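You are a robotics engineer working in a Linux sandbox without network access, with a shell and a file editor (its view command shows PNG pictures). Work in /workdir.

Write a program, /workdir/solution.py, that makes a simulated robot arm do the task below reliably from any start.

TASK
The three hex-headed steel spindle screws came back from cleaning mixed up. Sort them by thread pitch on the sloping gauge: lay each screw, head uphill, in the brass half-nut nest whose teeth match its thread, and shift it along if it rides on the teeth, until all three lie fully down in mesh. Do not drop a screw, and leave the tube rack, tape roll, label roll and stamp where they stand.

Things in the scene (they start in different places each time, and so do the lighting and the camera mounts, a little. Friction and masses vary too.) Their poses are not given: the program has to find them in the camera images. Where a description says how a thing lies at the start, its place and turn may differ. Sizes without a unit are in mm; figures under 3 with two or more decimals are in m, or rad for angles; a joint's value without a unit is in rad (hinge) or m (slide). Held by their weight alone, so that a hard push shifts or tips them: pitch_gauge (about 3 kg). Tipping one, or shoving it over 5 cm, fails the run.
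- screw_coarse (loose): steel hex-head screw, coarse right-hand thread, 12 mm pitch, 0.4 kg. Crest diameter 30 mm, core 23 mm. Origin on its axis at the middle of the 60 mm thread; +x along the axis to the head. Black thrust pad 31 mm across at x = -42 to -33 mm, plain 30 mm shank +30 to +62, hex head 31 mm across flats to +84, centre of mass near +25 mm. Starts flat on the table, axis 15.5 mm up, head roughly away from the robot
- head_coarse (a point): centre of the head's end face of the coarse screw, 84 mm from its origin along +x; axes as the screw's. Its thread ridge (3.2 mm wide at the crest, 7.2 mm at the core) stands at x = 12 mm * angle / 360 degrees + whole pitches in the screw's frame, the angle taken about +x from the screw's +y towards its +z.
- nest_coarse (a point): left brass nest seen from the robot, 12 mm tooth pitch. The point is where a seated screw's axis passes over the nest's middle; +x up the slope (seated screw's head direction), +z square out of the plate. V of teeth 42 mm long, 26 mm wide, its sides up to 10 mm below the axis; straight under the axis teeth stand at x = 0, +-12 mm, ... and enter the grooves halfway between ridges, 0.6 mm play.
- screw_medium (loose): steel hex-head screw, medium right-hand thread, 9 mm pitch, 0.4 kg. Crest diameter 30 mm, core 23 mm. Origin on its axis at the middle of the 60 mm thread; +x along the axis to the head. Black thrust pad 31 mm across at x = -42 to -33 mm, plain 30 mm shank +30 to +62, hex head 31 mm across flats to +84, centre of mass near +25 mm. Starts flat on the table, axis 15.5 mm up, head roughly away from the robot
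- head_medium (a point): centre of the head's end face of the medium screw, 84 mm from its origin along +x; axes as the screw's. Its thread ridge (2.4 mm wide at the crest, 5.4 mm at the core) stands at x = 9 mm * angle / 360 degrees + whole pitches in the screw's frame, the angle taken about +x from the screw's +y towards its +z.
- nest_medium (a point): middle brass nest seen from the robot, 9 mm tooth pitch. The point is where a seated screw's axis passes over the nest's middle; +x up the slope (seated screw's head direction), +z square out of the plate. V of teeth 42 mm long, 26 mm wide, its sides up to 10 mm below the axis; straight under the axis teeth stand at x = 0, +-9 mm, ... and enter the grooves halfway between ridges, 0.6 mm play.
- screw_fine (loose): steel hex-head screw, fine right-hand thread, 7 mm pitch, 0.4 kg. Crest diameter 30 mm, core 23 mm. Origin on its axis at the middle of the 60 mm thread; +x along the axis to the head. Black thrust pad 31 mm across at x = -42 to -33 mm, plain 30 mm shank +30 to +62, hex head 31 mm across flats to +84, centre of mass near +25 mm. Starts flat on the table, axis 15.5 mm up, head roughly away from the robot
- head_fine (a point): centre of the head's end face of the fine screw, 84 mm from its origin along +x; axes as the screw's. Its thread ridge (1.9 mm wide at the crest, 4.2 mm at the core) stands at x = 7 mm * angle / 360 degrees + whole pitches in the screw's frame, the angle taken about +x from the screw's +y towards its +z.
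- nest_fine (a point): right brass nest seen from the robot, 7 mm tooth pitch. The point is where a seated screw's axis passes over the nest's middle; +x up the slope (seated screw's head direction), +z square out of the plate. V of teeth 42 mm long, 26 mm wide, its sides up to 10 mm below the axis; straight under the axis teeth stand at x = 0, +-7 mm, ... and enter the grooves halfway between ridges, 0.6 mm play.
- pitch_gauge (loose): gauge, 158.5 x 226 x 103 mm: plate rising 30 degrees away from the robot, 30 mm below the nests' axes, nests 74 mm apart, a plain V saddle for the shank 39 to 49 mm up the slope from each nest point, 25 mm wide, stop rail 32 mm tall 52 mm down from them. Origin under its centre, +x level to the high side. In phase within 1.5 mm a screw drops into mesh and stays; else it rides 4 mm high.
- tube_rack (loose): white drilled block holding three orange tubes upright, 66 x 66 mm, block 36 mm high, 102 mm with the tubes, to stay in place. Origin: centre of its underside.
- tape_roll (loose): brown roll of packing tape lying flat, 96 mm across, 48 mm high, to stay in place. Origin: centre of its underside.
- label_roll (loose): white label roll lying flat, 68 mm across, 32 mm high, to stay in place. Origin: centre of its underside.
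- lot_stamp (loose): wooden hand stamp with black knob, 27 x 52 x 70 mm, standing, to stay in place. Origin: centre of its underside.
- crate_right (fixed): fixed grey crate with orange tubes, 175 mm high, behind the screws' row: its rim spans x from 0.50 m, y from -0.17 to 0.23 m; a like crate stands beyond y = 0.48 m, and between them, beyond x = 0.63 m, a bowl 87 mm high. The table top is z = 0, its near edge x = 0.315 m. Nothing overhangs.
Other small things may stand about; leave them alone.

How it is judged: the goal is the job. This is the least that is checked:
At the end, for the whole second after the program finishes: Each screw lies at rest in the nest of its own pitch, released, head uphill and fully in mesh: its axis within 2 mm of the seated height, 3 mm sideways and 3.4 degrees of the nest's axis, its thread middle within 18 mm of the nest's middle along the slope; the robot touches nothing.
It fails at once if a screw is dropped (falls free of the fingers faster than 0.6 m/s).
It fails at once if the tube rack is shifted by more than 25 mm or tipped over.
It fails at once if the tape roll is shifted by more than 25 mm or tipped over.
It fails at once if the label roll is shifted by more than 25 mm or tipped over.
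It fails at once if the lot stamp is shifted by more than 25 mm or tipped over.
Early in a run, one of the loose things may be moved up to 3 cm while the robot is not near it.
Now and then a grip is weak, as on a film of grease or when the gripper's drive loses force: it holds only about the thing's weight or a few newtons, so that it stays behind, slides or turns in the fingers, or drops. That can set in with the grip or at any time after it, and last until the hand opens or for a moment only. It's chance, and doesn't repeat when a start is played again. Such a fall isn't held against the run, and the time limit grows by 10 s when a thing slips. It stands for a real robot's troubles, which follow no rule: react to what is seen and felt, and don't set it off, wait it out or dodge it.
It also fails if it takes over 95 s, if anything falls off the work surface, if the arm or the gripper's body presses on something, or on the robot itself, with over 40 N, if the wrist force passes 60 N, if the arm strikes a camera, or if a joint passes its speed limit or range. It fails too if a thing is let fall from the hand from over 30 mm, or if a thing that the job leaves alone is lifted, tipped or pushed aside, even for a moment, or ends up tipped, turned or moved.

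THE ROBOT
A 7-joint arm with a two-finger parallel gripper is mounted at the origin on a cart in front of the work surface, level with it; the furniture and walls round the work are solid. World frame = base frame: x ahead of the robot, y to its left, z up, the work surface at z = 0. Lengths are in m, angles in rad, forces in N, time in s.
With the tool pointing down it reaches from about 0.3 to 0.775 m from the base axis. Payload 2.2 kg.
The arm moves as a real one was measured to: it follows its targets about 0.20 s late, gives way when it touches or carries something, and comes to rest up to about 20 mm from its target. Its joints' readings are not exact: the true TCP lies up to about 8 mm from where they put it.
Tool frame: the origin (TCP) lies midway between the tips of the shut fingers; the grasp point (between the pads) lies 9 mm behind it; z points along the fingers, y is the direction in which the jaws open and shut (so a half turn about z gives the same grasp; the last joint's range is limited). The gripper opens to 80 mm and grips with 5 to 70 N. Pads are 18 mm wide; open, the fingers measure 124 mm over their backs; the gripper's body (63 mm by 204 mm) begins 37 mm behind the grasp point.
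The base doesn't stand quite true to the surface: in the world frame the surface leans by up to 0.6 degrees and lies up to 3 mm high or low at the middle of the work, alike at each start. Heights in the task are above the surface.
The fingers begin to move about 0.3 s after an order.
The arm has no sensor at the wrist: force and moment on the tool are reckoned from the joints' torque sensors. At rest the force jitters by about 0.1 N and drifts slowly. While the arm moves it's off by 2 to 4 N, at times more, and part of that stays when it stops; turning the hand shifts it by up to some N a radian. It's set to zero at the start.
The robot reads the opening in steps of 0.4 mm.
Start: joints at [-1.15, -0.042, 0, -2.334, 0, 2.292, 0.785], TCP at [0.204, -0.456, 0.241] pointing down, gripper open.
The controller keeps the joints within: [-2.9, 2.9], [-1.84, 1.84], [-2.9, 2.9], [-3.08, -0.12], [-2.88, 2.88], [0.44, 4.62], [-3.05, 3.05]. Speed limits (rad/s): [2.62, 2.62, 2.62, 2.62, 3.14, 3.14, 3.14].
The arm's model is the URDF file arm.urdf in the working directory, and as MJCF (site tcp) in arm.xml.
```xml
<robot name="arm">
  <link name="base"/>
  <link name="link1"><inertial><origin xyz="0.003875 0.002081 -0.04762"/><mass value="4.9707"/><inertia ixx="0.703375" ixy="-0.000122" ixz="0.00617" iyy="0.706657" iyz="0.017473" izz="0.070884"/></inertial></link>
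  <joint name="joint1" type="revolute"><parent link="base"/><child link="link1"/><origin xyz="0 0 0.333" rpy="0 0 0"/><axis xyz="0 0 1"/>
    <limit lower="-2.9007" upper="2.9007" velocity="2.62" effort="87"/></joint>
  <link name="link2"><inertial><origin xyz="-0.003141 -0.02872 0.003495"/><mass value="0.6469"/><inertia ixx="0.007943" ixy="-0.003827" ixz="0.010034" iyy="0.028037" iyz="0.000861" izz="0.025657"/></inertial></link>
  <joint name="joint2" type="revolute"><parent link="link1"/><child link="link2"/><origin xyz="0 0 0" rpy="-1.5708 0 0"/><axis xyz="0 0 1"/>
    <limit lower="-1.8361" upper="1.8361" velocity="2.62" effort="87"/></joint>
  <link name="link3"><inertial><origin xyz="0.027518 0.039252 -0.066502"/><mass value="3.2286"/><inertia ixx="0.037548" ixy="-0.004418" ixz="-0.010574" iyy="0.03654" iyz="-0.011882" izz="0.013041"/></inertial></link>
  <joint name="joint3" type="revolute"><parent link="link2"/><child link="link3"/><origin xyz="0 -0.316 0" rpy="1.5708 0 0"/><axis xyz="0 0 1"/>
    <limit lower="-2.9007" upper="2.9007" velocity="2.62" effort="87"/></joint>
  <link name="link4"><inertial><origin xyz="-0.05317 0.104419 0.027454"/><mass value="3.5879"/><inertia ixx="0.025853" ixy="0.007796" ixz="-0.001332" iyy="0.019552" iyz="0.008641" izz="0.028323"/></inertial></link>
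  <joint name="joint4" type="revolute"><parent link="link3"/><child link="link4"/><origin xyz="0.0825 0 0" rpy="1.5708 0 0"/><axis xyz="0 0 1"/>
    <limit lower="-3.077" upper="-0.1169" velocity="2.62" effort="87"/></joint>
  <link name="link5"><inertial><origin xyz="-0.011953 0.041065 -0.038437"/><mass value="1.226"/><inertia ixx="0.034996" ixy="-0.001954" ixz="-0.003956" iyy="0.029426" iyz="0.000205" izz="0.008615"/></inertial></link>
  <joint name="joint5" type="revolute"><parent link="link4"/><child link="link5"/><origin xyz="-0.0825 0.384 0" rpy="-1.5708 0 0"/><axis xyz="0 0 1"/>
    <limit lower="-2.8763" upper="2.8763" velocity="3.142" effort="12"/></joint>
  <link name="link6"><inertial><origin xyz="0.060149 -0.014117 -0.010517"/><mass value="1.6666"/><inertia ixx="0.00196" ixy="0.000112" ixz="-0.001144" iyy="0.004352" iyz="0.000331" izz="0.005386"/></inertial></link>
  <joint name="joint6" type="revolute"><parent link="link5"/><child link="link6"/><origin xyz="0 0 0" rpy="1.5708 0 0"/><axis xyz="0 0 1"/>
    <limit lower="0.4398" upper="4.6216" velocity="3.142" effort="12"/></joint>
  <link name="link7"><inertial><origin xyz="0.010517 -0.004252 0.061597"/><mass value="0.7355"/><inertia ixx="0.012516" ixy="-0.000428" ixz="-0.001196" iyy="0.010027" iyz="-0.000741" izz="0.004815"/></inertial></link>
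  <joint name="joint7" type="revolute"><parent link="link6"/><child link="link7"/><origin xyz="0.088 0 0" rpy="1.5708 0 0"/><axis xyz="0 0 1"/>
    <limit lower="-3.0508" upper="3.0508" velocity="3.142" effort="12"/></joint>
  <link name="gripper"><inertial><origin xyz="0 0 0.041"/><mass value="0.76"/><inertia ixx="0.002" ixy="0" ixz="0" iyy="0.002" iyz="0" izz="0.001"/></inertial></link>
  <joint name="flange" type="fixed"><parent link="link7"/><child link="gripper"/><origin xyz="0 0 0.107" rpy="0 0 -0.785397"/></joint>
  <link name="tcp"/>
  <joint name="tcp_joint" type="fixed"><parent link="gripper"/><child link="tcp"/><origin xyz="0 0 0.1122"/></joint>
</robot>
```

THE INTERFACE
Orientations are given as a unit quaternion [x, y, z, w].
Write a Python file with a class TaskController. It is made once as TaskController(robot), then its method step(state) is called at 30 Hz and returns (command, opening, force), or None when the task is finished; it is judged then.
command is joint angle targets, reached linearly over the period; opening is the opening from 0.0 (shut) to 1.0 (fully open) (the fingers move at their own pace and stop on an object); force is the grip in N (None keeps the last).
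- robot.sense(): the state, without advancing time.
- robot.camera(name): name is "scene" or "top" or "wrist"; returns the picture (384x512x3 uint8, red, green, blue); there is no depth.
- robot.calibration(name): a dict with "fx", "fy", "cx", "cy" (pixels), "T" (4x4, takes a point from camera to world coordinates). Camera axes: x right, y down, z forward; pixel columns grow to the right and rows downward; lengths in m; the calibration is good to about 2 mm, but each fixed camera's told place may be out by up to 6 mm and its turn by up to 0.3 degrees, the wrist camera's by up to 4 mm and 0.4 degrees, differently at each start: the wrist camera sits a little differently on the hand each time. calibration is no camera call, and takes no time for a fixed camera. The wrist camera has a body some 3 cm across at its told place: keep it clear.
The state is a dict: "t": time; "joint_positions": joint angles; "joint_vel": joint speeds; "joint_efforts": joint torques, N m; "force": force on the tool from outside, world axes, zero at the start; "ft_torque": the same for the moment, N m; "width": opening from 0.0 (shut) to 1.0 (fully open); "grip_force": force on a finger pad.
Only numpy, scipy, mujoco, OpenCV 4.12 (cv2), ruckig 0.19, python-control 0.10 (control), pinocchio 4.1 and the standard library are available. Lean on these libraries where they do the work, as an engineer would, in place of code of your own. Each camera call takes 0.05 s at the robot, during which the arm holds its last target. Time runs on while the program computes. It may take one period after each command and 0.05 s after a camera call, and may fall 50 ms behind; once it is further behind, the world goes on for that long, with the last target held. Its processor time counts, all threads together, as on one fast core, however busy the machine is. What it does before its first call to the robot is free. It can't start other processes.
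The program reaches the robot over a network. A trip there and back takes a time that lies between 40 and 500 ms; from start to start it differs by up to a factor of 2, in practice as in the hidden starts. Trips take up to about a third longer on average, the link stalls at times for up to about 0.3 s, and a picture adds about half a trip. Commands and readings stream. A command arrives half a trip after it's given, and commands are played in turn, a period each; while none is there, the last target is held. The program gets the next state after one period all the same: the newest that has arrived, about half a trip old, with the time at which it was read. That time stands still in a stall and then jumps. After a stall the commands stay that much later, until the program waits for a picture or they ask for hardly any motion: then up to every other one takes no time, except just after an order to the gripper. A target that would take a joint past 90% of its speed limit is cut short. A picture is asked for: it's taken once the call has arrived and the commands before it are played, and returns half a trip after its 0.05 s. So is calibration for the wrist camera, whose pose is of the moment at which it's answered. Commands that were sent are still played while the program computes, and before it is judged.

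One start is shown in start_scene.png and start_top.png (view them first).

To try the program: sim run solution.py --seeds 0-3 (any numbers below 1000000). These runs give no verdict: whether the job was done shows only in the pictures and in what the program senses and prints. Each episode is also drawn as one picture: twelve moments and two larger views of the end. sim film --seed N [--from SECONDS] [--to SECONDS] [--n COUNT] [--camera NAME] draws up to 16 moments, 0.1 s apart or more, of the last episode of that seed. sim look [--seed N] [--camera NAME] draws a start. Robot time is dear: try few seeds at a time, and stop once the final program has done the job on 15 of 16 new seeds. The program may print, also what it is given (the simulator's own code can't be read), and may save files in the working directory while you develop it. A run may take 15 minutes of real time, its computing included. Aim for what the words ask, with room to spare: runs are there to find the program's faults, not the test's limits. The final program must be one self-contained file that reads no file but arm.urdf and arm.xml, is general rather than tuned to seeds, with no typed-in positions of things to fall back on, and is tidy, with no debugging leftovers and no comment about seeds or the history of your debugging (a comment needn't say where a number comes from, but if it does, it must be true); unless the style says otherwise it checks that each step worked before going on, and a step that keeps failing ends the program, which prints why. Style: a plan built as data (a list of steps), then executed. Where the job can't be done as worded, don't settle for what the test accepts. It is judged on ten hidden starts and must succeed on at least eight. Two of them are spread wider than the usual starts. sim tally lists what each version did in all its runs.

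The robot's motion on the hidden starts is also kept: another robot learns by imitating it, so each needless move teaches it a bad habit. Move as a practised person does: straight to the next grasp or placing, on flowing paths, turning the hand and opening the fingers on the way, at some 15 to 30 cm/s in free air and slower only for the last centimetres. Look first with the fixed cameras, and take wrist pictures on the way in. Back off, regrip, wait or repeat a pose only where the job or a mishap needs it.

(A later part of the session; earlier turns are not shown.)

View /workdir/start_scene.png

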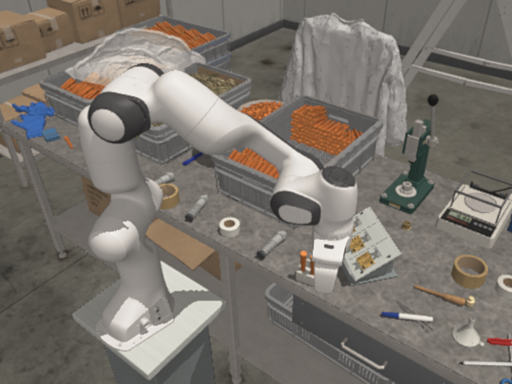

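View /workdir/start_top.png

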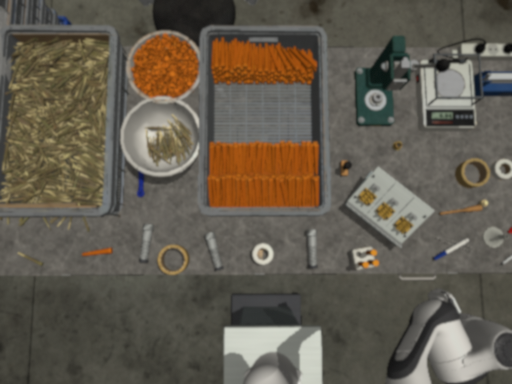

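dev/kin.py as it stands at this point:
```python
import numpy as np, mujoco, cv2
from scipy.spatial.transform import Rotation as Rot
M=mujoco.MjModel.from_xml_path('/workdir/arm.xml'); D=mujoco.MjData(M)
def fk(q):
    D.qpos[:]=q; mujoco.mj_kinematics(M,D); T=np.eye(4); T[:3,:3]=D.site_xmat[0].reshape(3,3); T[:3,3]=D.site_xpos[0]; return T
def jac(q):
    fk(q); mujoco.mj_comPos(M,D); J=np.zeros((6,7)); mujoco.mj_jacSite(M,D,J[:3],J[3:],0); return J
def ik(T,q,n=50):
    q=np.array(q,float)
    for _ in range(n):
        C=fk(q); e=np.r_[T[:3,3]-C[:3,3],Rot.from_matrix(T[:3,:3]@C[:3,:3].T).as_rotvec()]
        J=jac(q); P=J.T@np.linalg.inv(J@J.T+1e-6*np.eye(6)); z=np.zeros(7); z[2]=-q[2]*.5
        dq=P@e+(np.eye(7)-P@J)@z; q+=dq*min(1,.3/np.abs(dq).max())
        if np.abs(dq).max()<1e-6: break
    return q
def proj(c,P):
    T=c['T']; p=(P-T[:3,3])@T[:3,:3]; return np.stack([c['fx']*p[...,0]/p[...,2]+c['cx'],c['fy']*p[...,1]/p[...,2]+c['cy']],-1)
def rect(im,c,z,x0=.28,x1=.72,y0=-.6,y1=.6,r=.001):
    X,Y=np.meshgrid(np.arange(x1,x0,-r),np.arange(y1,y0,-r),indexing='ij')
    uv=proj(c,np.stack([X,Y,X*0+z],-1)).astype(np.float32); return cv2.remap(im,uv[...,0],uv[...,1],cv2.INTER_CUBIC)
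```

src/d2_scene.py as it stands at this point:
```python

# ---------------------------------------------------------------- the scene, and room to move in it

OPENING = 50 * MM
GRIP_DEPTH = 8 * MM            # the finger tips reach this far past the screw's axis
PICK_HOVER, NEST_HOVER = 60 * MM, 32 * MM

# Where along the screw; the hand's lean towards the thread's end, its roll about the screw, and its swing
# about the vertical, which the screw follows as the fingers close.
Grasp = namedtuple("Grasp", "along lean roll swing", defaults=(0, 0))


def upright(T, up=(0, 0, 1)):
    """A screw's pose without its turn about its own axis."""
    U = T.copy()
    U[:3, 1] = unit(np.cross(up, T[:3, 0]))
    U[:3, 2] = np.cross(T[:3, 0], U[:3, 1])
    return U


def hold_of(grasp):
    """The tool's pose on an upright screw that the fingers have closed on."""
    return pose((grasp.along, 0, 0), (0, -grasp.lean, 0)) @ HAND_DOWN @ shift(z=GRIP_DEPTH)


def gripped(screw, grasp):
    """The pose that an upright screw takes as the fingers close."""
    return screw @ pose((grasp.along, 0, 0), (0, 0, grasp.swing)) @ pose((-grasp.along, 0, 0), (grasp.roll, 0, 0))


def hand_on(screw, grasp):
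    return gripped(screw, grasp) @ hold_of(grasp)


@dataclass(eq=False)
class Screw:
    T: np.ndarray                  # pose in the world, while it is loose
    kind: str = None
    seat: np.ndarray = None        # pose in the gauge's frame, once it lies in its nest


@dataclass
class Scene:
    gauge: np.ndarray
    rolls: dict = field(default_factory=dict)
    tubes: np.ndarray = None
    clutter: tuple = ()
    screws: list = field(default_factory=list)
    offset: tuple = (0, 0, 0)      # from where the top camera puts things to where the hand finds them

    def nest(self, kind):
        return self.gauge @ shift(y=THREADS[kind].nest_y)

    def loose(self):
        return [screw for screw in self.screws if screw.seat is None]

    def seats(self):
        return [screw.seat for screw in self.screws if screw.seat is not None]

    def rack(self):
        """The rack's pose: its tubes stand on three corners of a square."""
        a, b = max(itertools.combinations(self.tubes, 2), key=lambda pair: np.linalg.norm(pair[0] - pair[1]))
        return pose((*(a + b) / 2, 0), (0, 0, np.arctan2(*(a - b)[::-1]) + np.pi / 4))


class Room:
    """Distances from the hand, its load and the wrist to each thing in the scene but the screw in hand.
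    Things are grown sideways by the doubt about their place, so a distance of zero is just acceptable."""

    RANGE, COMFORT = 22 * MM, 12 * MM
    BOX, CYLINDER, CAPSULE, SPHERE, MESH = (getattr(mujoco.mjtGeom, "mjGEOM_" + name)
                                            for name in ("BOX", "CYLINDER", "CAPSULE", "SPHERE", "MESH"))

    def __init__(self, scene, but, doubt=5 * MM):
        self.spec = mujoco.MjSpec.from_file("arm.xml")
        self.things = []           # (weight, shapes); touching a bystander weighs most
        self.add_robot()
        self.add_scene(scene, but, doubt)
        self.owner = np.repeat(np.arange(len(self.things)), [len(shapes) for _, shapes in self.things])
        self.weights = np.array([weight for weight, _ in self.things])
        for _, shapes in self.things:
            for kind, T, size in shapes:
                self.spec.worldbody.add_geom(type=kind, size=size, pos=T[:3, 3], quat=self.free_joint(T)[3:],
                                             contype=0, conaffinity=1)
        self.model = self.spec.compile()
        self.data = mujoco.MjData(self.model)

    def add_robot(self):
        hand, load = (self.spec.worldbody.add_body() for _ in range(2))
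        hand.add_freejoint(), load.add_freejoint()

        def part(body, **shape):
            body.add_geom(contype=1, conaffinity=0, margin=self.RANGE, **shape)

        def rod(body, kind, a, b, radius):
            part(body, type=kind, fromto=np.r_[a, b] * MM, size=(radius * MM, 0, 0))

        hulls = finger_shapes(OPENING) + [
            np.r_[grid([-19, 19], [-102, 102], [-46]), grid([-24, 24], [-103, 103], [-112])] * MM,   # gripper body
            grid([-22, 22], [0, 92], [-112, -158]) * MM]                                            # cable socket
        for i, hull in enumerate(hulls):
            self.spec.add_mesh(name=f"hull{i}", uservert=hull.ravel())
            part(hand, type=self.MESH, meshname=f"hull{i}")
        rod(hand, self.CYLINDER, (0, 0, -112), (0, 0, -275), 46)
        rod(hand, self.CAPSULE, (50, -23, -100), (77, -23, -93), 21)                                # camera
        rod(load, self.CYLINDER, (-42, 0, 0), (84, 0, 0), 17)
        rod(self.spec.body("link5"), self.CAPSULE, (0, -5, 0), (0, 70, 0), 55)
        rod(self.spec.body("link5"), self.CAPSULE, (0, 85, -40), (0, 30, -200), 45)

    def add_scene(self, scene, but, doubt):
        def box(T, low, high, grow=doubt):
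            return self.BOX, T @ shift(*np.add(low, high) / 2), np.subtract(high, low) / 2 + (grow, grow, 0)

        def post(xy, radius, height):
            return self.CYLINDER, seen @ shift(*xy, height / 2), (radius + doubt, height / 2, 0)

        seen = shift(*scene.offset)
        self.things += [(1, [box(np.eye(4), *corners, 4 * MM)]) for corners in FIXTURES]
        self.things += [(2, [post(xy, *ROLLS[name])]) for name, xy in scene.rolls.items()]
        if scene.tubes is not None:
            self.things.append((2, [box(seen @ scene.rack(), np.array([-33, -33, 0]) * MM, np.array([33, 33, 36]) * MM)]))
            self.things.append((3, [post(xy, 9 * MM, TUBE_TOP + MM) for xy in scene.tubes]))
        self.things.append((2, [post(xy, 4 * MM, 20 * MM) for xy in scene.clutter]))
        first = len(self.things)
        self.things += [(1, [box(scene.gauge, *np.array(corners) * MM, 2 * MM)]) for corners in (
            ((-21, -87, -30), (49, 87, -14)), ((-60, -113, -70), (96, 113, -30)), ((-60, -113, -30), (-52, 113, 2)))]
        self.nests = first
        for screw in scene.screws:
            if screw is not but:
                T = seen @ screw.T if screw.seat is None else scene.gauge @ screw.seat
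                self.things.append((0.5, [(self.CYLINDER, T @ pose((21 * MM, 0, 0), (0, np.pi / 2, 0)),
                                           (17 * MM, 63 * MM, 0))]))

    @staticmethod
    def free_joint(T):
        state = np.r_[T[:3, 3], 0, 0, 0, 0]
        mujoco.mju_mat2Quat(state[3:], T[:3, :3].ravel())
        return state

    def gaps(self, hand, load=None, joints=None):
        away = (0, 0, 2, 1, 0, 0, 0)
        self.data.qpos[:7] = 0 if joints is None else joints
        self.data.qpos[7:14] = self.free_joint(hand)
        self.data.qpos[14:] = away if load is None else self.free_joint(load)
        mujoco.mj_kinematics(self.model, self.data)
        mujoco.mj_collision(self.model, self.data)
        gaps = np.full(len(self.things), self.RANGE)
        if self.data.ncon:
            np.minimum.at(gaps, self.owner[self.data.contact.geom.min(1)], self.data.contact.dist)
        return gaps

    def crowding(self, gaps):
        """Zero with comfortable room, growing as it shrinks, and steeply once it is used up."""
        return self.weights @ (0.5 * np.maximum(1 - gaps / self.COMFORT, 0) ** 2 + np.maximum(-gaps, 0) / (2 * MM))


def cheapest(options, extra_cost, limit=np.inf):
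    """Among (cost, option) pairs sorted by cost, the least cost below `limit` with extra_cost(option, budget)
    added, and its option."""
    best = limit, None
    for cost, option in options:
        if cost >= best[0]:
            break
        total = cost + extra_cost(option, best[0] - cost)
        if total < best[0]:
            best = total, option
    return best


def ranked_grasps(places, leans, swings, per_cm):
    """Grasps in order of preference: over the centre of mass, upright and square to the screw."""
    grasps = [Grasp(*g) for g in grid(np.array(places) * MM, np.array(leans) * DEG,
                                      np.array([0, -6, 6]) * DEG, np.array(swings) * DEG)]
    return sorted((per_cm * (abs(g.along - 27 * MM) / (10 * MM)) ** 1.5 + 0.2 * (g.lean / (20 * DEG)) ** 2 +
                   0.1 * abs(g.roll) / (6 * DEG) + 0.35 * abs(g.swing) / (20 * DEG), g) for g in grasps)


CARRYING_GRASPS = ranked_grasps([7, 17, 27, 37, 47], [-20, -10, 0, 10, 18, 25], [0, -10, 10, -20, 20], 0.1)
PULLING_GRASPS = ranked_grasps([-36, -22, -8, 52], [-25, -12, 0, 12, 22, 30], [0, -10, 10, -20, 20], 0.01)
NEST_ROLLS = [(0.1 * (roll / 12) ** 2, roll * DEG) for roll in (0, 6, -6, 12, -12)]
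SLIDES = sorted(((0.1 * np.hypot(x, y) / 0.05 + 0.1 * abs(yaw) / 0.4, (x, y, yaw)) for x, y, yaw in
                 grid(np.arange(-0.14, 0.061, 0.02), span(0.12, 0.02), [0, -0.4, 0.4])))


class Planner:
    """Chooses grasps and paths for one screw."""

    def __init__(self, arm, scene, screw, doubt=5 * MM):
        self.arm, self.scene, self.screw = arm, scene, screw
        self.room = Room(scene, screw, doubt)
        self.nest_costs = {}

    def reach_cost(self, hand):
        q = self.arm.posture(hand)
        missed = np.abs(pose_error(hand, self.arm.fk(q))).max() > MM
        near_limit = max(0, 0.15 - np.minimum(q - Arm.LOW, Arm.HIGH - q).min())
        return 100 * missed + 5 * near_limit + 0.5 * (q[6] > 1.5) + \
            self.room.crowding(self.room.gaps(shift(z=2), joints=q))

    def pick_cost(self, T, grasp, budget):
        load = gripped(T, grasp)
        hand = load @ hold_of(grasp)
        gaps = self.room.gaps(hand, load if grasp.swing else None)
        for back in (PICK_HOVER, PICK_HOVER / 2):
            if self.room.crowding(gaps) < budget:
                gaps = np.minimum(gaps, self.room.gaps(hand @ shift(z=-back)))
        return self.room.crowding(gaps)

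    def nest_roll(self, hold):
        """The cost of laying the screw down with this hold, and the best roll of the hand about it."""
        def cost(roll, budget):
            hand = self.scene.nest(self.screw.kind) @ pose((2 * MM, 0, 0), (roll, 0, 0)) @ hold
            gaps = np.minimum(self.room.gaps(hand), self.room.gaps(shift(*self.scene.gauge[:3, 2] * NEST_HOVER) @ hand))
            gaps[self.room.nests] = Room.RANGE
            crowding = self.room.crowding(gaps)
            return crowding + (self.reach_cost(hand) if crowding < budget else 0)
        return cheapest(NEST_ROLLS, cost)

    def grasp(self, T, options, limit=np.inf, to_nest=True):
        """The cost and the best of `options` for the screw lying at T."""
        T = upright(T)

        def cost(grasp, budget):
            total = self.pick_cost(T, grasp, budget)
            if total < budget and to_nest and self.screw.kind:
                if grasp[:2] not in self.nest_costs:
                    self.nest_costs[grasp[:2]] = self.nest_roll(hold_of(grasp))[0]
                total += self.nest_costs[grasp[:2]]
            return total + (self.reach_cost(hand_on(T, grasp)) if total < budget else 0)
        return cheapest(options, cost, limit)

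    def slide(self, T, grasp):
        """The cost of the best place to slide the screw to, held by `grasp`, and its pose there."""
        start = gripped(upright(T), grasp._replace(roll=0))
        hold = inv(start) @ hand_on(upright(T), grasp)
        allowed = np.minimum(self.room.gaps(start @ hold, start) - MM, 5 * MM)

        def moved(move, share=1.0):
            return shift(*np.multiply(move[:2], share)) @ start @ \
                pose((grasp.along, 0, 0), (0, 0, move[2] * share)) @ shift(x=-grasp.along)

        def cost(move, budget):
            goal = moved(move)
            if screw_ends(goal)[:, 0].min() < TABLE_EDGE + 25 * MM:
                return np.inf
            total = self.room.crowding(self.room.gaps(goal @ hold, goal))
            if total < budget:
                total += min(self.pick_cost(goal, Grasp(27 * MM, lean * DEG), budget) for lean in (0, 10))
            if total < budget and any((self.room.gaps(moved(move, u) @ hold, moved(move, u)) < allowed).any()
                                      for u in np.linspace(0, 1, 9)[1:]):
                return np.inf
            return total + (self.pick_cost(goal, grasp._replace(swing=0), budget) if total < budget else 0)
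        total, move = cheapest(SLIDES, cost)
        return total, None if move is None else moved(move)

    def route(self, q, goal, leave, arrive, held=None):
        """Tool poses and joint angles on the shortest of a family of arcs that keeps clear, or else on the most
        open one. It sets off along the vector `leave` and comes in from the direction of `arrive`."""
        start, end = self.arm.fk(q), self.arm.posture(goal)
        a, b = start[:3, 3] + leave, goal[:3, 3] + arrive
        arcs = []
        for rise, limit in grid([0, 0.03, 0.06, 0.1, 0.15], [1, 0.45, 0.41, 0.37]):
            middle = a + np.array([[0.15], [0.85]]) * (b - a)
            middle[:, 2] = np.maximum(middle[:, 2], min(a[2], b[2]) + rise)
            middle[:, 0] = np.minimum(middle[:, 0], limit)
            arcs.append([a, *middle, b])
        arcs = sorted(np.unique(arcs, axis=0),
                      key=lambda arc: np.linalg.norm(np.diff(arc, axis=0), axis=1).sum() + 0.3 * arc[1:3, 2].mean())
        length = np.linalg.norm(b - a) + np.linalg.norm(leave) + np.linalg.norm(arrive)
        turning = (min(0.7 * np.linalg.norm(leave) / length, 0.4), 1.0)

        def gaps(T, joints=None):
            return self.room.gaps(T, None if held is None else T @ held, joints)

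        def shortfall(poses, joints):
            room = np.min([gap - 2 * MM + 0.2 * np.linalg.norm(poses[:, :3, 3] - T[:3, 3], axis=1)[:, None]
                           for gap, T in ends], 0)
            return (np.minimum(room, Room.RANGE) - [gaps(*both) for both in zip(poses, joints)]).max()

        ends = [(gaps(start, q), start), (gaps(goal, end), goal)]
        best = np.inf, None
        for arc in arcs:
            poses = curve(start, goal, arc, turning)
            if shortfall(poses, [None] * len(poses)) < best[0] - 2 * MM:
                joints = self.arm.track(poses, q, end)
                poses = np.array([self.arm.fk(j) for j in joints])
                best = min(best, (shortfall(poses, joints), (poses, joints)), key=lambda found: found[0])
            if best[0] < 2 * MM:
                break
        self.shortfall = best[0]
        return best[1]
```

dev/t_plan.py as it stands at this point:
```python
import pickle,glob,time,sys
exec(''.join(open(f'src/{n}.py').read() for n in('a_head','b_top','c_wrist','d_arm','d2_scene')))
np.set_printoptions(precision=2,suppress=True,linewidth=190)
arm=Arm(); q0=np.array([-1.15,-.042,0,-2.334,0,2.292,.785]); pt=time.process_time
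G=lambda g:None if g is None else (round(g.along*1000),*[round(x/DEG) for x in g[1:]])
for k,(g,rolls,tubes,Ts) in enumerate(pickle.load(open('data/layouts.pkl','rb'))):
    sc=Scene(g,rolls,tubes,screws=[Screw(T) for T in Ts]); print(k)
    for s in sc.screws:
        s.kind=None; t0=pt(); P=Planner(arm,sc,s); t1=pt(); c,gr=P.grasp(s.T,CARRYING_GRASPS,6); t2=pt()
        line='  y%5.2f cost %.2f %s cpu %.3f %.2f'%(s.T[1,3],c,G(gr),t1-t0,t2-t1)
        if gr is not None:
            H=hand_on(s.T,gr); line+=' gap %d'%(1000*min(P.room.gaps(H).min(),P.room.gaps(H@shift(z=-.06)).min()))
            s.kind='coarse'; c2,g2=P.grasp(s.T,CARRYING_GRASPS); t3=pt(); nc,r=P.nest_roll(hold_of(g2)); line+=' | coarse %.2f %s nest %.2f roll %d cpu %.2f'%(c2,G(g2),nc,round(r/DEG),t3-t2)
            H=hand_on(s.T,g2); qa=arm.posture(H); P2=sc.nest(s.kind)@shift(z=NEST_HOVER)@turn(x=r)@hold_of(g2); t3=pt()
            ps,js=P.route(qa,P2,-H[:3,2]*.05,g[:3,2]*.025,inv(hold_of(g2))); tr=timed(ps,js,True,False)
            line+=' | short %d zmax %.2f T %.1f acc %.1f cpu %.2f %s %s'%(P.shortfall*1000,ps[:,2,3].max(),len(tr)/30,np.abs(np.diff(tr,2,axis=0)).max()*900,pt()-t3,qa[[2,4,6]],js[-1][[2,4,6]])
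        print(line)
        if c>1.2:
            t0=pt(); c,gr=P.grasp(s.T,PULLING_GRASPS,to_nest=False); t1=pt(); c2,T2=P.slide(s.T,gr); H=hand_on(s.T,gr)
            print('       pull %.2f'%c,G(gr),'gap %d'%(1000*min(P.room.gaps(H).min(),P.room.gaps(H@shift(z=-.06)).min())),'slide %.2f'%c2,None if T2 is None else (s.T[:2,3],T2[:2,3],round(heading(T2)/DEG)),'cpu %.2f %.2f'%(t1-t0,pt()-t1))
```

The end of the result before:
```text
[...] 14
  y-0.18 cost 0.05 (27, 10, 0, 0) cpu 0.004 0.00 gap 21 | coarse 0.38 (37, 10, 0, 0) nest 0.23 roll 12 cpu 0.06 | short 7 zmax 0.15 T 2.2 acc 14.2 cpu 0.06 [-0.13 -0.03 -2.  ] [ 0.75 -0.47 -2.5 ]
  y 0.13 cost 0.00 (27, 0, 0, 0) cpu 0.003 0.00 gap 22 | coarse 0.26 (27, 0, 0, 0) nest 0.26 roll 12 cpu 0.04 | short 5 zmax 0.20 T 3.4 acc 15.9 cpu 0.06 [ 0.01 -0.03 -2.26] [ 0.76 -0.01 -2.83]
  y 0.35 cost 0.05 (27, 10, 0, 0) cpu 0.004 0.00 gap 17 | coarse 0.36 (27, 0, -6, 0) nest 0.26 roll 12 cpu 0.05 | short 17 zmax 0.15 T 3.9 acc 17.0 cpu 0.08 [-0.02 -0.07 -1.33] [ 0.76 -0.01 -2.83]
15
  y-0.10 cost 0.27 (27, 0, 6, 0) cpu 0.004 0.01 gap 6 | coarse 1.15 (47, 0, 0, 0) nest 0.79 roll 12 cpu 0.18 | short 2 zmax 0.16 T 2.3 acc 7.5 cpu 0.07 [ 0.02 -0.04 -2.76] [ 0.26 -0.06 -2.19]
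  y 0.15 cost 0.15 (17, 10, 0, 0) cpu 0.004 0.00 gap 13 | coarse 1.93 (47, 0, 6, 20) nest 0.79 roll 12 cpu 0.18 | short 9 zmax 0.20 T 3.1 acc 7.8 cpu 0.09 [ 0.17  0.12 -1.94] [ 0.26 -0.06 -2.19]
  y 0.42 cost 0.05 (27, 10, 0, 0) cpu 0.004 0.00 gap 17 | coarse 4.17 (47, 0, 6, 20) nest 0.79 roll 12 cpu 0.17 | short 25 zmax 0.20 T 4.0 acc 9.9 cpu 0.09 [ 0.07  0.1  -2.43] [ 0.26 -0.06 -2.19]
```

```bash
cd /workdir; python3 - <<'E'
s=open('src/d2_scene.py').read()
s=s.replace("GRIP_DEPTH = 8 * MM","GRIP_DEPTH = 7 * MM")
s=s.replace("ranked_grasps([7, 17, 27, 37, 47], [-20, -10, 0, 10, 18, 25], [0, -10, 10, -20, 20], 0.1)","ranked_grasps([7, 17, 27, 39, 51], [-28, -19, -10, 0, 10, 18, 25], [0, -10, 10, -20, 20], 0.1)")
s=s.replace("NEST_ROLLS = [(0.1 * (roll / 12) ** 2, roll * DEG) for roll in (0, 6, -6, 12, -12)]","NEST_ROLLS = [(0.1 * abs(roll / 12) ** 3, roll * DEG) for roll in (0, 6, -6, 11, -11, 15, 19, 24)]")
a=s.index("    def route(")
s=s[:a]+'''    def route(self, q, goal, leave, arrive, held=None):
        """Tool poses and joint angles on the arc that best combines shortness with room to spare.
        It sets off along the vector `leave` and comes in from the direction of `arrive`."""
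        start, end = self.arm.fk(q), self.arm.posture(goal)
        a, b = start[:3, 3] + leave, goal[:3, 3] + arrive
        inset = min(0.07 / (np.linalg.norm(b - a) + MM), 0.3)
        arcs = []
        for shares in ([0.25, 0.75], [0, inset, 1 - inset, 1]):
            for rise, limit in grid([0, 0.025, 0.05, 0.08, 0.12, 0.17], [1, 0.47, 0.435, 0.4, 0.36]):
                middle = a + np.array(shares)[:, None] * (b - a)
                middle[:, 2] = np.maximum(middle[:, 2], min(a[2], b[2]) + rise)
                middle[:, 0] = np.minimum(middle[:, 0], limit)
                arc = np.array([a, *middle, b])
                effort = np.linalg.norm(np.diff(arc, axis=0), axis=1).sum() + 0.3 * middle[:, 2].mean()
                arcs.append((round(effort + 0.005 * len(shares), 4), arc))
        arcs = sorted(dict(arcs).items())
        length = np.linalg.norm(b - a) + np.linalg.norm(leave) + np.linalg.norm(arrive)
        turning = (min(0.7 * np.linalg.norm(leave) / length, 0.4), 1.0)

        def gaps(T, joints=None):
            return self.room.gaps(T, None if held is None else T @ held, joints)

        def tightness(poses, joints):
            """What the path lacks of the full range of room; near its ends, of the room there is at the end."""
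            wanted = np.min([gap - 2 * MM + 0.12 * np.linalg.norm(poses[:, :3, 3] - T[:3, 3], axis=1)[:, None]
                             for gap, T in ends] + [np.full((len(poses), len(ends[0][0])), Room.RANGE)], 0)
            found = np.array([gaps(*both) for both in zip(poses, joints)])
            lack = np.maximum(wanted - found, 0) * np.interp(found, (0, Room.RANGE), (15, 1))
            return lack.max(0) @ self.room.weights

        def cost(arc, budget):
            poses = curve(start, goal, arc, turning)
            rough = tightness(poses, [None] * len(poses))
            if rough >= budget - 0.01:
                return np.inf
            joints = self.arm.track(poses, q, end)
            paths[id(arc)] = np.array([self.arm.fk(j) for j in joints]), joints
            return tightness(*paths[id(arc)])

        ends, paths = [(gaps(start, q), start), (gaps(goal, end), goal)], {}
        return paths[id(cheapest(arcs, cost)[1])]

'''
s=s.replace("""            if screw_ends(goal)[:, 0].min() < TABLE_EDGE + 25 * MM:
                return np.inf
""","""            if screw_ends(goal)[:, 0].min() < TABLE_EDGE + 25 * MM:
                return np.inf
""")
s=s.replace("allowed = np.minimum(self.room.gaps(start @ hold, start) - MM, 5 * MM)","allowed = np.minimum(self.room.gaps(start @ hold, start) - 3 * MM, 3 * MM)")
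s=s.replace("Grasp(27 * MM, lean * DEG), budget) for lean in (0, 10))","Grasp(27 * MM, lean * DEG), budget) for lean in (0, -10))")
open('src/d2_scene.py','w').write(s)
s=open('dev/t_plan.py').read()
s=s.replace("line+=' | short %d zmax","gp=np.array([P.room.gaps(T,T@inv(hold_of(g2)),j) for T,j in zip(ps,js)]); pl=P.room.gaps(shift(*-g[:3,2]*NEST_HOVER)@P2,None,js[-1]*[1,1,1,1,1,1,1]); line+=' pl %d:%d path %d:%d@%d'%(pl[:P.room.nests].argmin(),pl[:P.room.nests].min()*1000,gp.min(0).argmin(),gp.min()*1000,gp.min(1).argmin())\n            line+=' | zmax").replace("P.shortfall*1000,","").replace("cpu %.3f %.2f'%(s.T[1,3],c,G(gr),t1-t0,t2-t1)","'%(s.T[1,3],c,G(gr))")
open('dev/t_plan.py','w').write(s)
E
OMP_NUM_THREADS=1 python3 dev/t_plan.py
```

```text
0
  y-0.18 cost 0.86 (7, 18, 0, 20)  gap 9 | coarse 1.87 (51, -19, -6, -20) nest 0.00 roll 0 cpu 0.22 pl 0:22 path 12:-3@5 | zmax 0.15 T 1.5 acc 6.9 cpu 0.14 [ 0.04  0.1  -1.81] [-0.01 -0.07 -2.08]
  y 0.13 cost 0.00 (27, 0, 0, 0)  gap 21 | coarse 0.01 (27, 0, 0, 0) nest 0.01 roll 6 cpu 0.01 pl 0:13 path 0:13@31 | zmax 0.18 T 3.4 acc 8.0 cpu 0.20 [ 0.01 -0.02 -2.11] [-0.02 -0.05 -2.12]
  y 0.46 cost 0.00 (27, 0, 0, 0)  gap 11 | coarse 0.01 (27, 0, 0, 0) nest 0.01 roll 6 cpu 0.01 pl 0:13 path 5:11@0 | zmax 0.18 T 4.5 acc 7.0 cpu 0.23 [ 0.01 -0.01 -1.57] [-0.02 -0.05 -2.12]
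1
  y-0.17 cost 0.41 (39, 0, -6, 10)  gap 14 | coarse 0.41 (39, 0, -6, 10) nest 0.00 roll 0 cpu 0.03 pl 0:14 path 0:8@26 | zmax 0.17 T 1.9 acc 9.3 cpu 0.12 [-0.14 -0.2  -2.63] [ 0.45 -0.07 -2.69]
  y 0.20 cost 0.12 (27, 0, 6, 0)  gap 9 | coarse 0.12 (27, 0, 6, 0) nest 0.00 roll 0 cpu 0.01 pl 0:12 path 0:1@28 | zmax 0.17 T 3.1 acc 11.2 cpu 0.14 [ 0.15  0.17 -2.5 ] [ 0.46 -0.14 -2.64]
  y 0.27 cost 6.00 None 
       pull 0.44 (-36, 22, 0, 0) gap 8 slide 42.45 (array([0.54, 0.27]), array([0.54, 0.29]), 0) cpu 0.03 0.29
2
  y-0.17 cost 0.73 (7, 18, -6, -10)  gap 10 | coarse 2.93 (51, 10, 0, 20) nest 0.01 roll 6 cpu 0.20 pl 0:13 path 0:0@0 | zmax 0.17 T 2.1 acc 12.9 cpu 0.17 [ 0.11 -0.01 -2.67] [-0.03 -0.02 -2.19]
  y 0.17 cost 0.00 (27, 0, 0, 0)  gap 19 | coarse 0.02 (27, 0, 0, 0) nest 0.02 roll 6 cpu 0.01 pl 0:9 path 0:3@28 | zmax 0.22 T 3.1 acc 4.2 cpu 0.17 [ 0.01 -0.02 -1.68] [ 0.05 -0.06 -2.18]
  y 0.26 cost 0.34 (27, 18, 0, -10)  gap 11 | coarse 0.67 (27, 10, -6, -10) nest 0.18 roll 11 cpu 0.08 pl 0:5 path 0:1@29 | zmax 0.22 T 3.5 acc 4.3 cpu 0.20 [-0.2  -0.27 -1.65] [ 0.08 -0.24 -2.06]
3
  y-0.15 cost 0.68 (17, 25, 0, -10)  gap 8 | coarse 2.47 (27, 18, 6, -20) nest 0.56 roll 6 cpu 0.19 pl 0:8 path 0:-8@21 | zmax 0.14 T 1.9 acc 10.5 cpu 0.23 [-0.2   0.22 -1.75] [ 0.08 -0.46 -2.16]
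  y 0.20 cost 0.19 (27, 10, 6, 0)  gap 9 | coarse 0.22 (27, 10, 6, 0) nest 0.02 roll 6 cpu 0.02 pl 0:10 path 0:-1@28 | zmax 0.22 T 3.5 acc 15.4 cpu 0.16 [ 0.28 -0.02 -2.49] [ 0.22 -0.53 -2.13]
  y 0.45 cost 0.00 (27, 0, 0, 0)  gap 22 | coarse 0.01 (27, 0, 0, 0) nest 0.01 roll 6 cpu 0.01 pl 0:16 path 0:14@30 | zmax 0.23 T 4.5 acc 9.5 cpu 0.20 [ 0.01 -0.01 -2.23] [ 0.49 -0.15 -2.5 ]
4
  y-0.16 cost 0.33 (17, 10, 0, -10)  gap 11 | coarse 1.51 (27, 10, 6, -20) nest 0.74 roll 19 cpu 0.22 pl 0:3 path 0:-2@15 | zmax 0.14 T 2.0 acc 10.1 cpu 0.18 [ 0.05 -0.06 -1.89] [ 0.21 -0.52 -1.85]
  y 0.19 cost 0.03 (27, 0, 0, 0)  gap 9 | coarse 0.21 (27, -10, 0, 0) nest 0.16 roll 11 cpu 0.06 pl 0:12 path 0:5@30 | zmax 0.18 T 3.5 acc 5.5 cpu 0.22 [ 0.09  0.18 -1.84] [ 0.19  0.21 -2.43]
  y 0.44 cost 0.10 (27, 0, -6, 0)  gap 14 | coarse 0.31 (27, -10, -6, 0) nest 0.16 roll 11 cpu 0.07 pl 0:12 path 0:5@30 | zmax 0.18 T 4.4 acc 6.0 cpu 0.20 [ 0.03  0.05 -1.58] [ 0.19  0.21 -2.43]
5
  y-0.11 cost 0.00 (27, 0, 0, 0)  gap 21 | coarse 0.79 (39, 0, 0, 0) nest 0.64 roll 19 cpu 0.26 pl 0:2 path 0:2@31 | zmax 0.13 T 2.0 acc 11.8 cpu 0.11 [ 0.02 -0.04 -2.74] [ 0.7  -0.11 -2.45]
  y 0.14 cost 0.18 (27, 0, 6, 0)  gap 8 | coarse 0.87 (39, 0, 6, 0) nest 0.64 roll 19 cpu 0.19 pl 0:2 path 0:2@31 | zmax 0.14 T 3.0 acc 19.5 cpu 0.15 [ 0.18  0.13 -2.03] [ 0.7  -0.11 -2.45]
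  y 0.28 cost 0.92 (17, 18, -6, -20)  gap 7 | coarse 13.36 (17, 10, 6, -20) nest 7.97 roll 24 cpu 0.23 pl 0:-7 path 0:-11@31 | zmax 0.23 T 3.8 acc 8.5 cpu 0.27 [-0.08 -0.1  -1.39] [ 0.23 -0.99 -1.58]
6
  y-0.14 cost 0.02 (27, 0, 0, 0)  gap 10 | coarse 0.09 (27, 0, 0, 0) nest 0.07 roll 6 cpu 0.01 pl 0:8 path 0:6@31 | zmax 0.23 T 2.6 acc 8.5 cpu 0.17 [ 0.15 -0.33 -2.89] [ 0.27 -0.08 -2.36]
  y 0.18 cost 0.10 (27, 0, 6, 0)  gap 14 | coarse 0.17 (27, 0, 6, 0) nest 0.07 roll 6 cpu 0.01 pl 0:8 path 0:6@31 | zmax 0.23 T 3.5 acc 5.1 cpu 0.17 [ 0.18  0.16 -2.28] [ 0.27 -0.08 -2.36]
  y 0.38 cost 0.17 (27, 0, 6, 0)  gap 7 | coarse 0.24 (27, -10, 6, 0) nest 0.01 roll 6 cpu 0.02 pl 0:16 path 2:5@3 | zmax 0.23 T 4.1 acc 4.5 cpu 0.20 [ 0.08  0.17 -1.93] [ 0.15  0.18 -2.56]
7
  y-0.05 cost 0.00 (27, 0, 0, 0)  gap 17 | coarse 1.17 (39, 0, 0, 0) nest 0.87 roll 19 cpu 0.31 pl 0:0 path 0:1@31 | zmax 0.14 T 2.5 acc 11.5 cpu 0.14 [ 0.01 -0.03 -2.56] [ 0.67 -0.16 -2.37]
  y 0.21 cost 0.10 (27, 0, 6, 0)  gap 13 | coarse 1.10 (39, 0, 6, 0) nest 0.87 roll 19 cpu 0.26 pl 0:0 path 0:1@31 | zmax 0.18 T 3.9 acc 22.4 cpu 0.19 [ 0.15  0.12 -1.92] [ 0.67 -0.16 -2.37]
  y 0.33 cost 0.10 (27, 0, -6, 0)  gap 14 | coarse 0.94 (39, -19, -6, -10) nest 0.32 roll 11 cpu 0.34 pl 0:2 path 0:2@31 | zmax 0.23 T 4.1 acc 3.9 cpu 0.24 [ 0.02  0.04 -1.9 ] [ 0.11  0.25 -2.52]
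8
  y-0.14 cost 0.04 (27, 0, 0, 0)  gap 9 | coarse 3.76 (51, 10, 6, -10) nest 2.68 roll 24 cpu 0.29 pl 0:-2 path 7:5@0 | zmax 0.15 T 2.1 acc 15.9 cpu 0.17 [ 0.1  -0.08 -1.99] [ 1.03 -0.36 -2.71]
  y 0.11 cost 0.00 (27, 0, 0, 0)  gap 22 | coarse 2.37 (51, 0, 6, -10) nest 1.33 roll 24 cpu 0.29 pl 0:0 path 0:1@0 | zmax 0.14 T 3.3 acc 29.4 cpu 0.18 [ 0.17  0.14 -2.11] [ 1.02 -0.07 -2.87]
  y 0.42 cost 0.18 (27, 18, 0, 0)  gap 9 | coarse 5.10 (51, 18, 0, 20) nest 4.11 roll 24 cpu 0.23 pl 0:-4 path 0:1@31 | zmax 0.18 T 4.2 acc 17.2 cpu 0.21 [-0.06 -0.09 -2.08] [ 0.93 -0.71 -2.44]
9
  y-0.03 cost 0.00 (27, 0, 0, 0)  gap 11 | coarse 0.08 (27, 0, 0, 0) nest 0.08 roll 11 cpu 0.01 pl 0:15 path 0:5@28 | zmax 0.17 T 2.5 acc 11.5 cpu 0.14 [ 0.01 -0.03 -2.58] [ 0.68  0.04 -2.8 ]
  y 0.19 cost 0.10 (27, 0, 6, 0)  gap 11 | coarse 0.16 (39, 0, 0, 0) nest 0.02 roll 6 cpu 0.01 pl 0:11 path 0:2@29 | zmax 0.22 T 3.1 acc 7.3 cpu 0.18 [ 0.01 -0.02 -1.83] [ 0.49  0.07 -2.74]
  y 0.45 cost 0.05 (27, 10, 0, 0)  gap 15 | coarse 0.17 (27, 10, 0, 0) nest 0.12 roll 11 cpu 0.02 pl 0:10 path 0:6@30 | zmax 0.25 T 6.4 acc 23.8 cpu 0.27 [-0.01 -0.05 -2.16] [ 0.62 -0.54 -2.34]
10
  y-0.13 cost 0.00 (27, 0, 0, 0)  gap 15 | coarse 0.01 (27, 0, 0, 0) nest 0.01 roll 6 cpu 0.01 pl 0:11 path 0:10@31 | zmax 0.18 T 2.6 acc 8.1 cpu 0.17 [ 0.02 -0.04 -2.71] [ 0.06 -0.04 -2.2 ]
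  y 0.25 cost 0.83 (27, 18, 6, -20)  gap 7 | coarse 1.20 (17, 10, 6, -20) nest 0.27 roll 15 cpu 0.16 pl 0:7 path 0:2@0 | zmax 0.18 T 3.9 acc 8.2 cpu 0.19 [ 0.13  0.01 -2.16] [ 0.19 -0.43 -1.96]
  y 0.39 cost 0.05 (27, 10, 0, 0)  gap 21 | coarse 0.17 (27, 10, 0, 0) nest 0.12 roll 11 cpu 0.02 pl 0:7 path 0:8@31 | zmax 0.23 T 4.3 acc 12.3 cpu 0.19 [-0.01 -0.06 -2.16] [ 0.11 -0.25 -2.06]
11
  y-0.15 cost 0.32 (17, 10, 0, -10)  gap 13 | coarse 2.14 (7, -10, 6, -20) nest 0.51 roll 11 cpu 0.20 pl 0:6 path 0:-1@30 | zmax 0.14 T 1.9 acc 9.7 cpu 0.20 [ 0.15  0.31 -2.22] [ 0.28  0.22 -2.46]
  y 0.23 cost 1.00 (39, -10, 0, -20)  gap 3 | coarse 1.00 (39, -10, 0, -20) nest 0.00 roll 0 cpu 0.10 pl 0:14 path 5:3@0 | zmax 0.22 T 3.3 acc 4.1 cpu 0.17 [ 0.08  0.16 -1.83] [-0.08 -0.18 -1.98]
  y 0.45 cost 0.15 (27, 10, -6, 0)  gap 13 | coarse 0.42 (39, 0, 6, 10) nest 0.01 roll 6 cpu 0.06 pl 0:10 path 0:9@31 | zmax 0.23 T 4.4 acc 7.2 cpu 0.23 [ 0.06  0.08 -1.66] [ 0.01 -0.05 -2.15]
12
  y-0.08 cost 0.00 (27, 0, 0, 0)  gap 17 | coarse 1.20 (51, 0, 0, 0) nest 0.83 roll 19 cpu 0.37 pl 0:0 path 0:7@31 | zmax 0.14 T 2.2 acc 10.6 cpu 0.12 [ 0.01 -0.03 -2.28] [ 0.67 -0.21 -2.29]
  y 0.27 cost 0.57 (17, 18, -6, -10)  gap 9 | coarse 14.50 (39, 18, 0, -20) nest 10.78 roll 24 cpu 0.27 pl 0:-14 path 0:-7@31 | zmax 0.14 T 3.7 acc 13.7 cpu 0.25 [-0.32 -0.27 -1.26] [ 0.08 -0.61 -1.8 ]
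  y 0.35 cost 0.09 (27, 10, 0, 0)  gap 9 | coarse 1.68 (51, 0, -6, 10) nest 0.83 roll 19 cpu 0.40 pl 0:0 path 4:5@0 | zmax 0.23 T 4.5 acc 18.3 cpu 0.23 [-0.03 -0.09 -1.66] [ 0.67 -0.21 -2.29]
13
  y-0.15 cost 0.15 (27, 10, -6, 0)  gap 12 | coarse 1.19 (39, 0, -6, -10) nest 0.78 roll 19 cpu 0.30 pl 0:0 path 0:2@31 | zmax 0.17 T 2.2 acc 12.9 cpu 0.16 [-0.15 -0.23 -2.19] [ 0.67 -0.1  -2.43]
  y 0.17 cost 0.20 (27, 10, 6, 0)  gap 8 | coarse 1.39 (39, 0, 6, -20) nest 0.78 roll 19 cpu 0.29 pl 0:0 path 0:2@31 | zmax 0.23 T 3.4 acc 10.4 cpu 0.22 [ 0.15  0.16 -2.38] [ 0.67 -0.1  -2.43]
  y 0.38 cost 0.10 (27, 0, 6, 0)  gap 14 | coarse 0.70 (39, -10, 0, 0) nest 0.47 roll 15 cpu 0.26 pl 0:2 path 0:3@31 | zmax 0.23 T 4.2 acc 3.9 cpu 0.23 [ 0.06  0.11 -1.64] [ 0.27  0.43 -2.74]
14
  y-0.18 cost 0.05 (27, 10, 0, 0)  gap 21 | coarse 0.38 (27, 10, 0, 0) nest 0.33 roll 15 cpu 0.10 pl 0:10 path 0:2@29 | zmax 0.14 T 2.0 acc 9.8 cpu 0.12 [-0.14 -0.01 -2.  ] [ 0.85 -0.44 -2.59]
  y 0.13 cost 0.00 (27, 0, 0, 0)  gap 22 | coarse 0.25 (27, 0, 0, 0) nest 0.25 roll 15 cpu 0.06 pl 0:12 path 0:6@30 | zmax 0.14 T 3.3 acc 16.1 cpu 0.12 [ 0.01 -0.03 -2.26] [ 0.84 -0.04 -2.85]
  y 0.35 cost 0.05 (27, 10, 0, 0)  gap 18 | coarse 0.35 (27, 0, -6, 0) nest 0.25 roll 15 cpu 0.07 pl 0:12 path 0:5@30 | zmax 0.14 T 4.6 acc 32.2 cpu 0.20 [-0.02 -0.07 -1.33] [ 0.84 -0.04 -2.85]
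15
  y-0.10 cost 0.25 (27, 0, 6, 0)  gap 7 | coarse 0.67 (51, 0, 0, 0) nest 0.29 roll 15 cpu 0.21 pl 0:7 path 0:5@31 | zmax 0.15 T 2.3 acc 9.6 cpu 0.13 [ 0.02 -0.04 -2.76] [ 0.4  -0.07 -2.24]
  y 0.15 cost 0.15 (17, 10, 0, 0)  gap 13 | coarse 1.24 (39, 0, 6, 20) nest 0.60 roll 19 cpu 0.29 pl 0:4 path 0:3@31 | zmax 0.14 T 2.9 acc 15.9 cpu 0.17 [ 0.18  0.11 -1.92] [ 0.56 -0.19 -2.22]
  y 0.42 cost 0.05 (27, 10, 0, 0)  gap 17 | coarse 1.34 (51, 10, 6, 10) nest 0.61 roll 19 cpu 0.30 pl 0:3 path 0:3@31 | zmax 0.15 T 4.2 acc 6.8 cpu 0.23 [ 0.07  0.06 -2.22] [ 0.22 -0.49 -1.85]
```

```bash
cd /workdir; cat > dev/t_nest.py <<'E'
import pickle,glob,time,sys
exec(''.join(open(f'src/{n}.py').read() for n in('a_head','b_top','c_wrist','d_arm','d2_scene')))
np.set_printoptions(precision=2,suppress=True,linewidth=190)
arm=Arm()
H=[(27,10),(27,0),(27,-10),(27,-28),(51,10),(51,0),(51,-10),(51,-28),(72,0),(72,-20)]
print(H)
for k,(g,rolls,tubes,Ts) in enumerate(pickle.load(open('data/layouts.pkl','rb'))):
  if k not in(4,5,7,8,12,13,15): continue
  for seated in (0,1):
    s=Screw(Ts[0],'coarse'); sc=Scene(g,rolls,tubes,screws=[s]+[Screw(None,'medium',np.eye(4))]*seated); P=Planner(arm,sc,s); out=[]
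    for gx,al in H:
        hold=hold_of(Grasp(gx*MM,al*DEG)); c,r=P.nest_roll(hold); hand=sc.nest('coarse')@pose((.002,0,0),(r,0,0))@hold
        gp=P.room.gaps(hand); gp[P.room.nests]=1; ga=P.room.gaps(shift(z=2),None,arm.posture(hand))
        out.append('%4.1f r%2d h%3d a%3d'%(c,round(r/DEG),gp.min()*1000,ga.min()*1000))
    print('%2d'%k,seated,'|'.join(out))
E
python3 dev/t_nest.py
python3 - <<'E'
import sys,pickle; sys.path.insert(0,'/workdir/dev')
from kin import *
log,pics=pickle.load(open('/workdir/data/p1.pkl','rb')); c=pickle.load(open('/workdir/data/p0_0.pkl','rb'))['top'][1]
im=cv2.imread('/workdir/pics/film_2_0.png')[675:,600:]; S=3; im=cv2.resize(im,None,fx=S,fy=S,interpolation=cv2.INTER_CUBIC); k=600/512*S
fk(log[-1][0]['joint_positions'])
def sph(b,p,r):
    P=D.xpos[b]+D.xmat[b].reshape(3,3)@np.array(p)/1000; cv2.circle(im,(proj(c,P)*k).astype(int),int(r/1000*c['fx']*k/(1.38-P[2])),(0,0,255),1)
for p,r in(((0,-5,0),55),((0,70,0),55),((0,85,-40),45),((0,30,-200),45)): sph(5,p,r)
for p in((0,0,107),(0,0,-56)): sph(7,p,46)
cv2.imwrite('/workdir/data/m.png',im[600:1350,950:1700])
E
```

View /workdir/data/m.png

```text
[(27, 10), (27, 0), (27, -10), (27, -28), (51, 10), (51, 0), (51, -10), (51, -28), (72, 0), (72, -20)]
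 4 0  0.7 r19 h  4 a 22| 0.4 r15 h  9 a 22| 0.2 r11 h 13 a 22| 0.0 r 0 h 19 a 22| 0.2 r11 h  9 a  6| 0.0 r 6 h 13 a 17| 0.0 r 0 h 17 a 22| 0.0 r 0 h 19 a 22| 0.0 r 0 h 20 a 18| 0.0 r 0 h 20 a 22
 4 1  2.0 r15 h -1 a 22| 0.5 r11 h  4 a 21| 0.2 r 6 h  8 a 22| 0.0 r 0 h  8 a 22| 0.3 r11 h  3 a  6| 0.0 r 6 h 13 a 17| 0.0 r 0 h 16 a 22| 0.0 r 0 h  9 a 22| 0.0 r 0 h 17 a 18| 0.0 r 0 h 16 a 22
 5 0  3.9 r24 h -2 a 20| 1.2 r24 h  2 a 22| 0.8 r19 h  2 a 22| 0.4 r15 h  5 a 22| 0.7 r19 h  3 a 22| 0.3 r15 h  5 a 22| 0.2 r11 h  7 a 22| 0.1 r 6 h 12 a 22| 0.1 r11 h 12 a 22| 0.0 r 0 h 14 a 22
 5 1  7.9 r24 h-11 a 20| 3.8 r19 h -2 a 22| 2.5 r15 h -1 a 22| 2.4 r11 h -5 a 22| 2.3 r15 h -1 a 22| 0.5 r15 h  2 a 22| 0.3 r11 h  3 a 22| 0.2 r 6 h  2 a 22| 0.1 r11 h  7 a 22| 0.0 r 0 h 14 a 22
 7 0  5.3 r24 h -6 a 16| 1.8 r24 h  0 a 22| 1.2 r24 h  2 a 22| 0.5 r11 h  1 a 22| 0.9 r19 h  0 a 22| 0.5 r19 h  6 a 22| 0.3 r15 h  7 a 22| 0.1 r 6 h 10 a 22| 0.1 r11 h  9 a 22| 0.0 r 6 h 15 a 22
 7 1  9.3 r24 h-11 a 16| 4.6 r24 h -8 a 22| 3.5 r19 h -5 a 22| 2.4 r11 h -5 a 22| 3.0 r19 h -5 a 22| 0.7 r15 h  2 a 22| 0.4 r11 h  3 a 22| 0.2 r 6 h  2 a 22| 0.1 r11 h  7 a 22| 0.0 r 6 h 12 a 22
 8 0 10.9 r24 h -7 a 22| 5.1 r24 h -5 a 22| 3.4 r24 h -3 a 22| 1.6 r24 h  0 a 22| 2.7 r24 h -2 a 22| 1.3 r24 h  0 a 22| 1.3 r24 h  3 a 22| 0.9 r19 h  1 a 22| 0.8 r19 h  1 a 22| 0.6 r15 h  1 a 22
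 8 1 14.9 r24 h-11 a 22| 7.8 r24 h -8 a 22| 7.4 r24 h-11 a 22| 9.0 r24 h-21 a 22| 6.7 r24 h-11 a 22| 4.1 r24 h -8 a 22| 4.3 r19 h -5 a 22| 4.5 r15 h -7 a 22| 1.7 r19 h -2 a 22| 0.8 r15 h  1 a 22
12 0 10.8 r24 h-13 a 22| 6.3 r24 h -6 a 22| 3.2 r24 h -2 a 22| 1.0 r19 h  0 a 22| 1.4 r24 h  0 a 22| 0.8 r19 h  0 a 22| 0.5 r15 h  2 a 22| 0.1 r 6 h  6 a 22| 0.2 r15 h  8 a 22| 0.0 r 6 h 12 a 22
12 1 14.8 r24 h-13 a 22| 9.1 r24 h -8 a 22| 6.8 r19 h -6 a 22| 4.4 r 6 h -5 a 22| 5.4 r24 h-11 a 22| 1.7 r19 h -2 a 22| 1.0 r11 h  0 a 22| 0.3 r 6 h  2 a 22| 0.3 r11 h  5 a 22| 0.0 r 6 h 12 a 22
13 0  5.1 r24 h -4 a 21| 1.4 r24 h  0 a 22| 0.9 r19 h  0 a 22| 0.4 r15 h  3 a 22| 0.8 r19 h  1 a 22| 0.5 r15 h  3 a 22| 0.2 r15 h  8 a 22| 0.1 r 6 h 11 a 22| 0.1 r11 h 10 a 22| 0.0 r 6 h 15 a 22
13 1  9.1 r24 h-11 a 21| 4.1 r24 h -8 a 22| 2.9 r15 h -2 a 22| 2.4 r11 h -5 a 22| 2.9 r19 h -5 a 22| 0.6 r15 h  2 a 22| 0.3 r11 h  3 a 22| 0.2 r 6 h  2 a 22| 0.1 r11 h  7 a 22| 0.0 r 6 h 12 a 22
15 0  4.0 r24 h -4 a 21| 1.2 r24 h  3 a 22| 0.7 r19 h  5 a 22| 0.3 r15 h  9 a 22| 0.6 r19 h  4 a 22| 0.3 r15 h  8 a 22| 0.1 r11 h 12 a 22| 0.0 r 6 h 15 a 22| 0.0 r 6 h 13 a 22| 0.0 r 0 h 20 a 22
15 1  8.0 r24 h-11 a 21| 3.7 r19 h -2 a 22| 2.3 r15 h -1 a 22| 2.1 r 6 h  0 a 22| 1.4 r15 h -1 a 21| 0.4 r15 h  2 a 22| 0.2 r11 h  3 a 22| 0.0 r 0 h  9 a 22| 0.0 r 6 h 13 a 22| 0.0 r 0 h 16 a 22
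```

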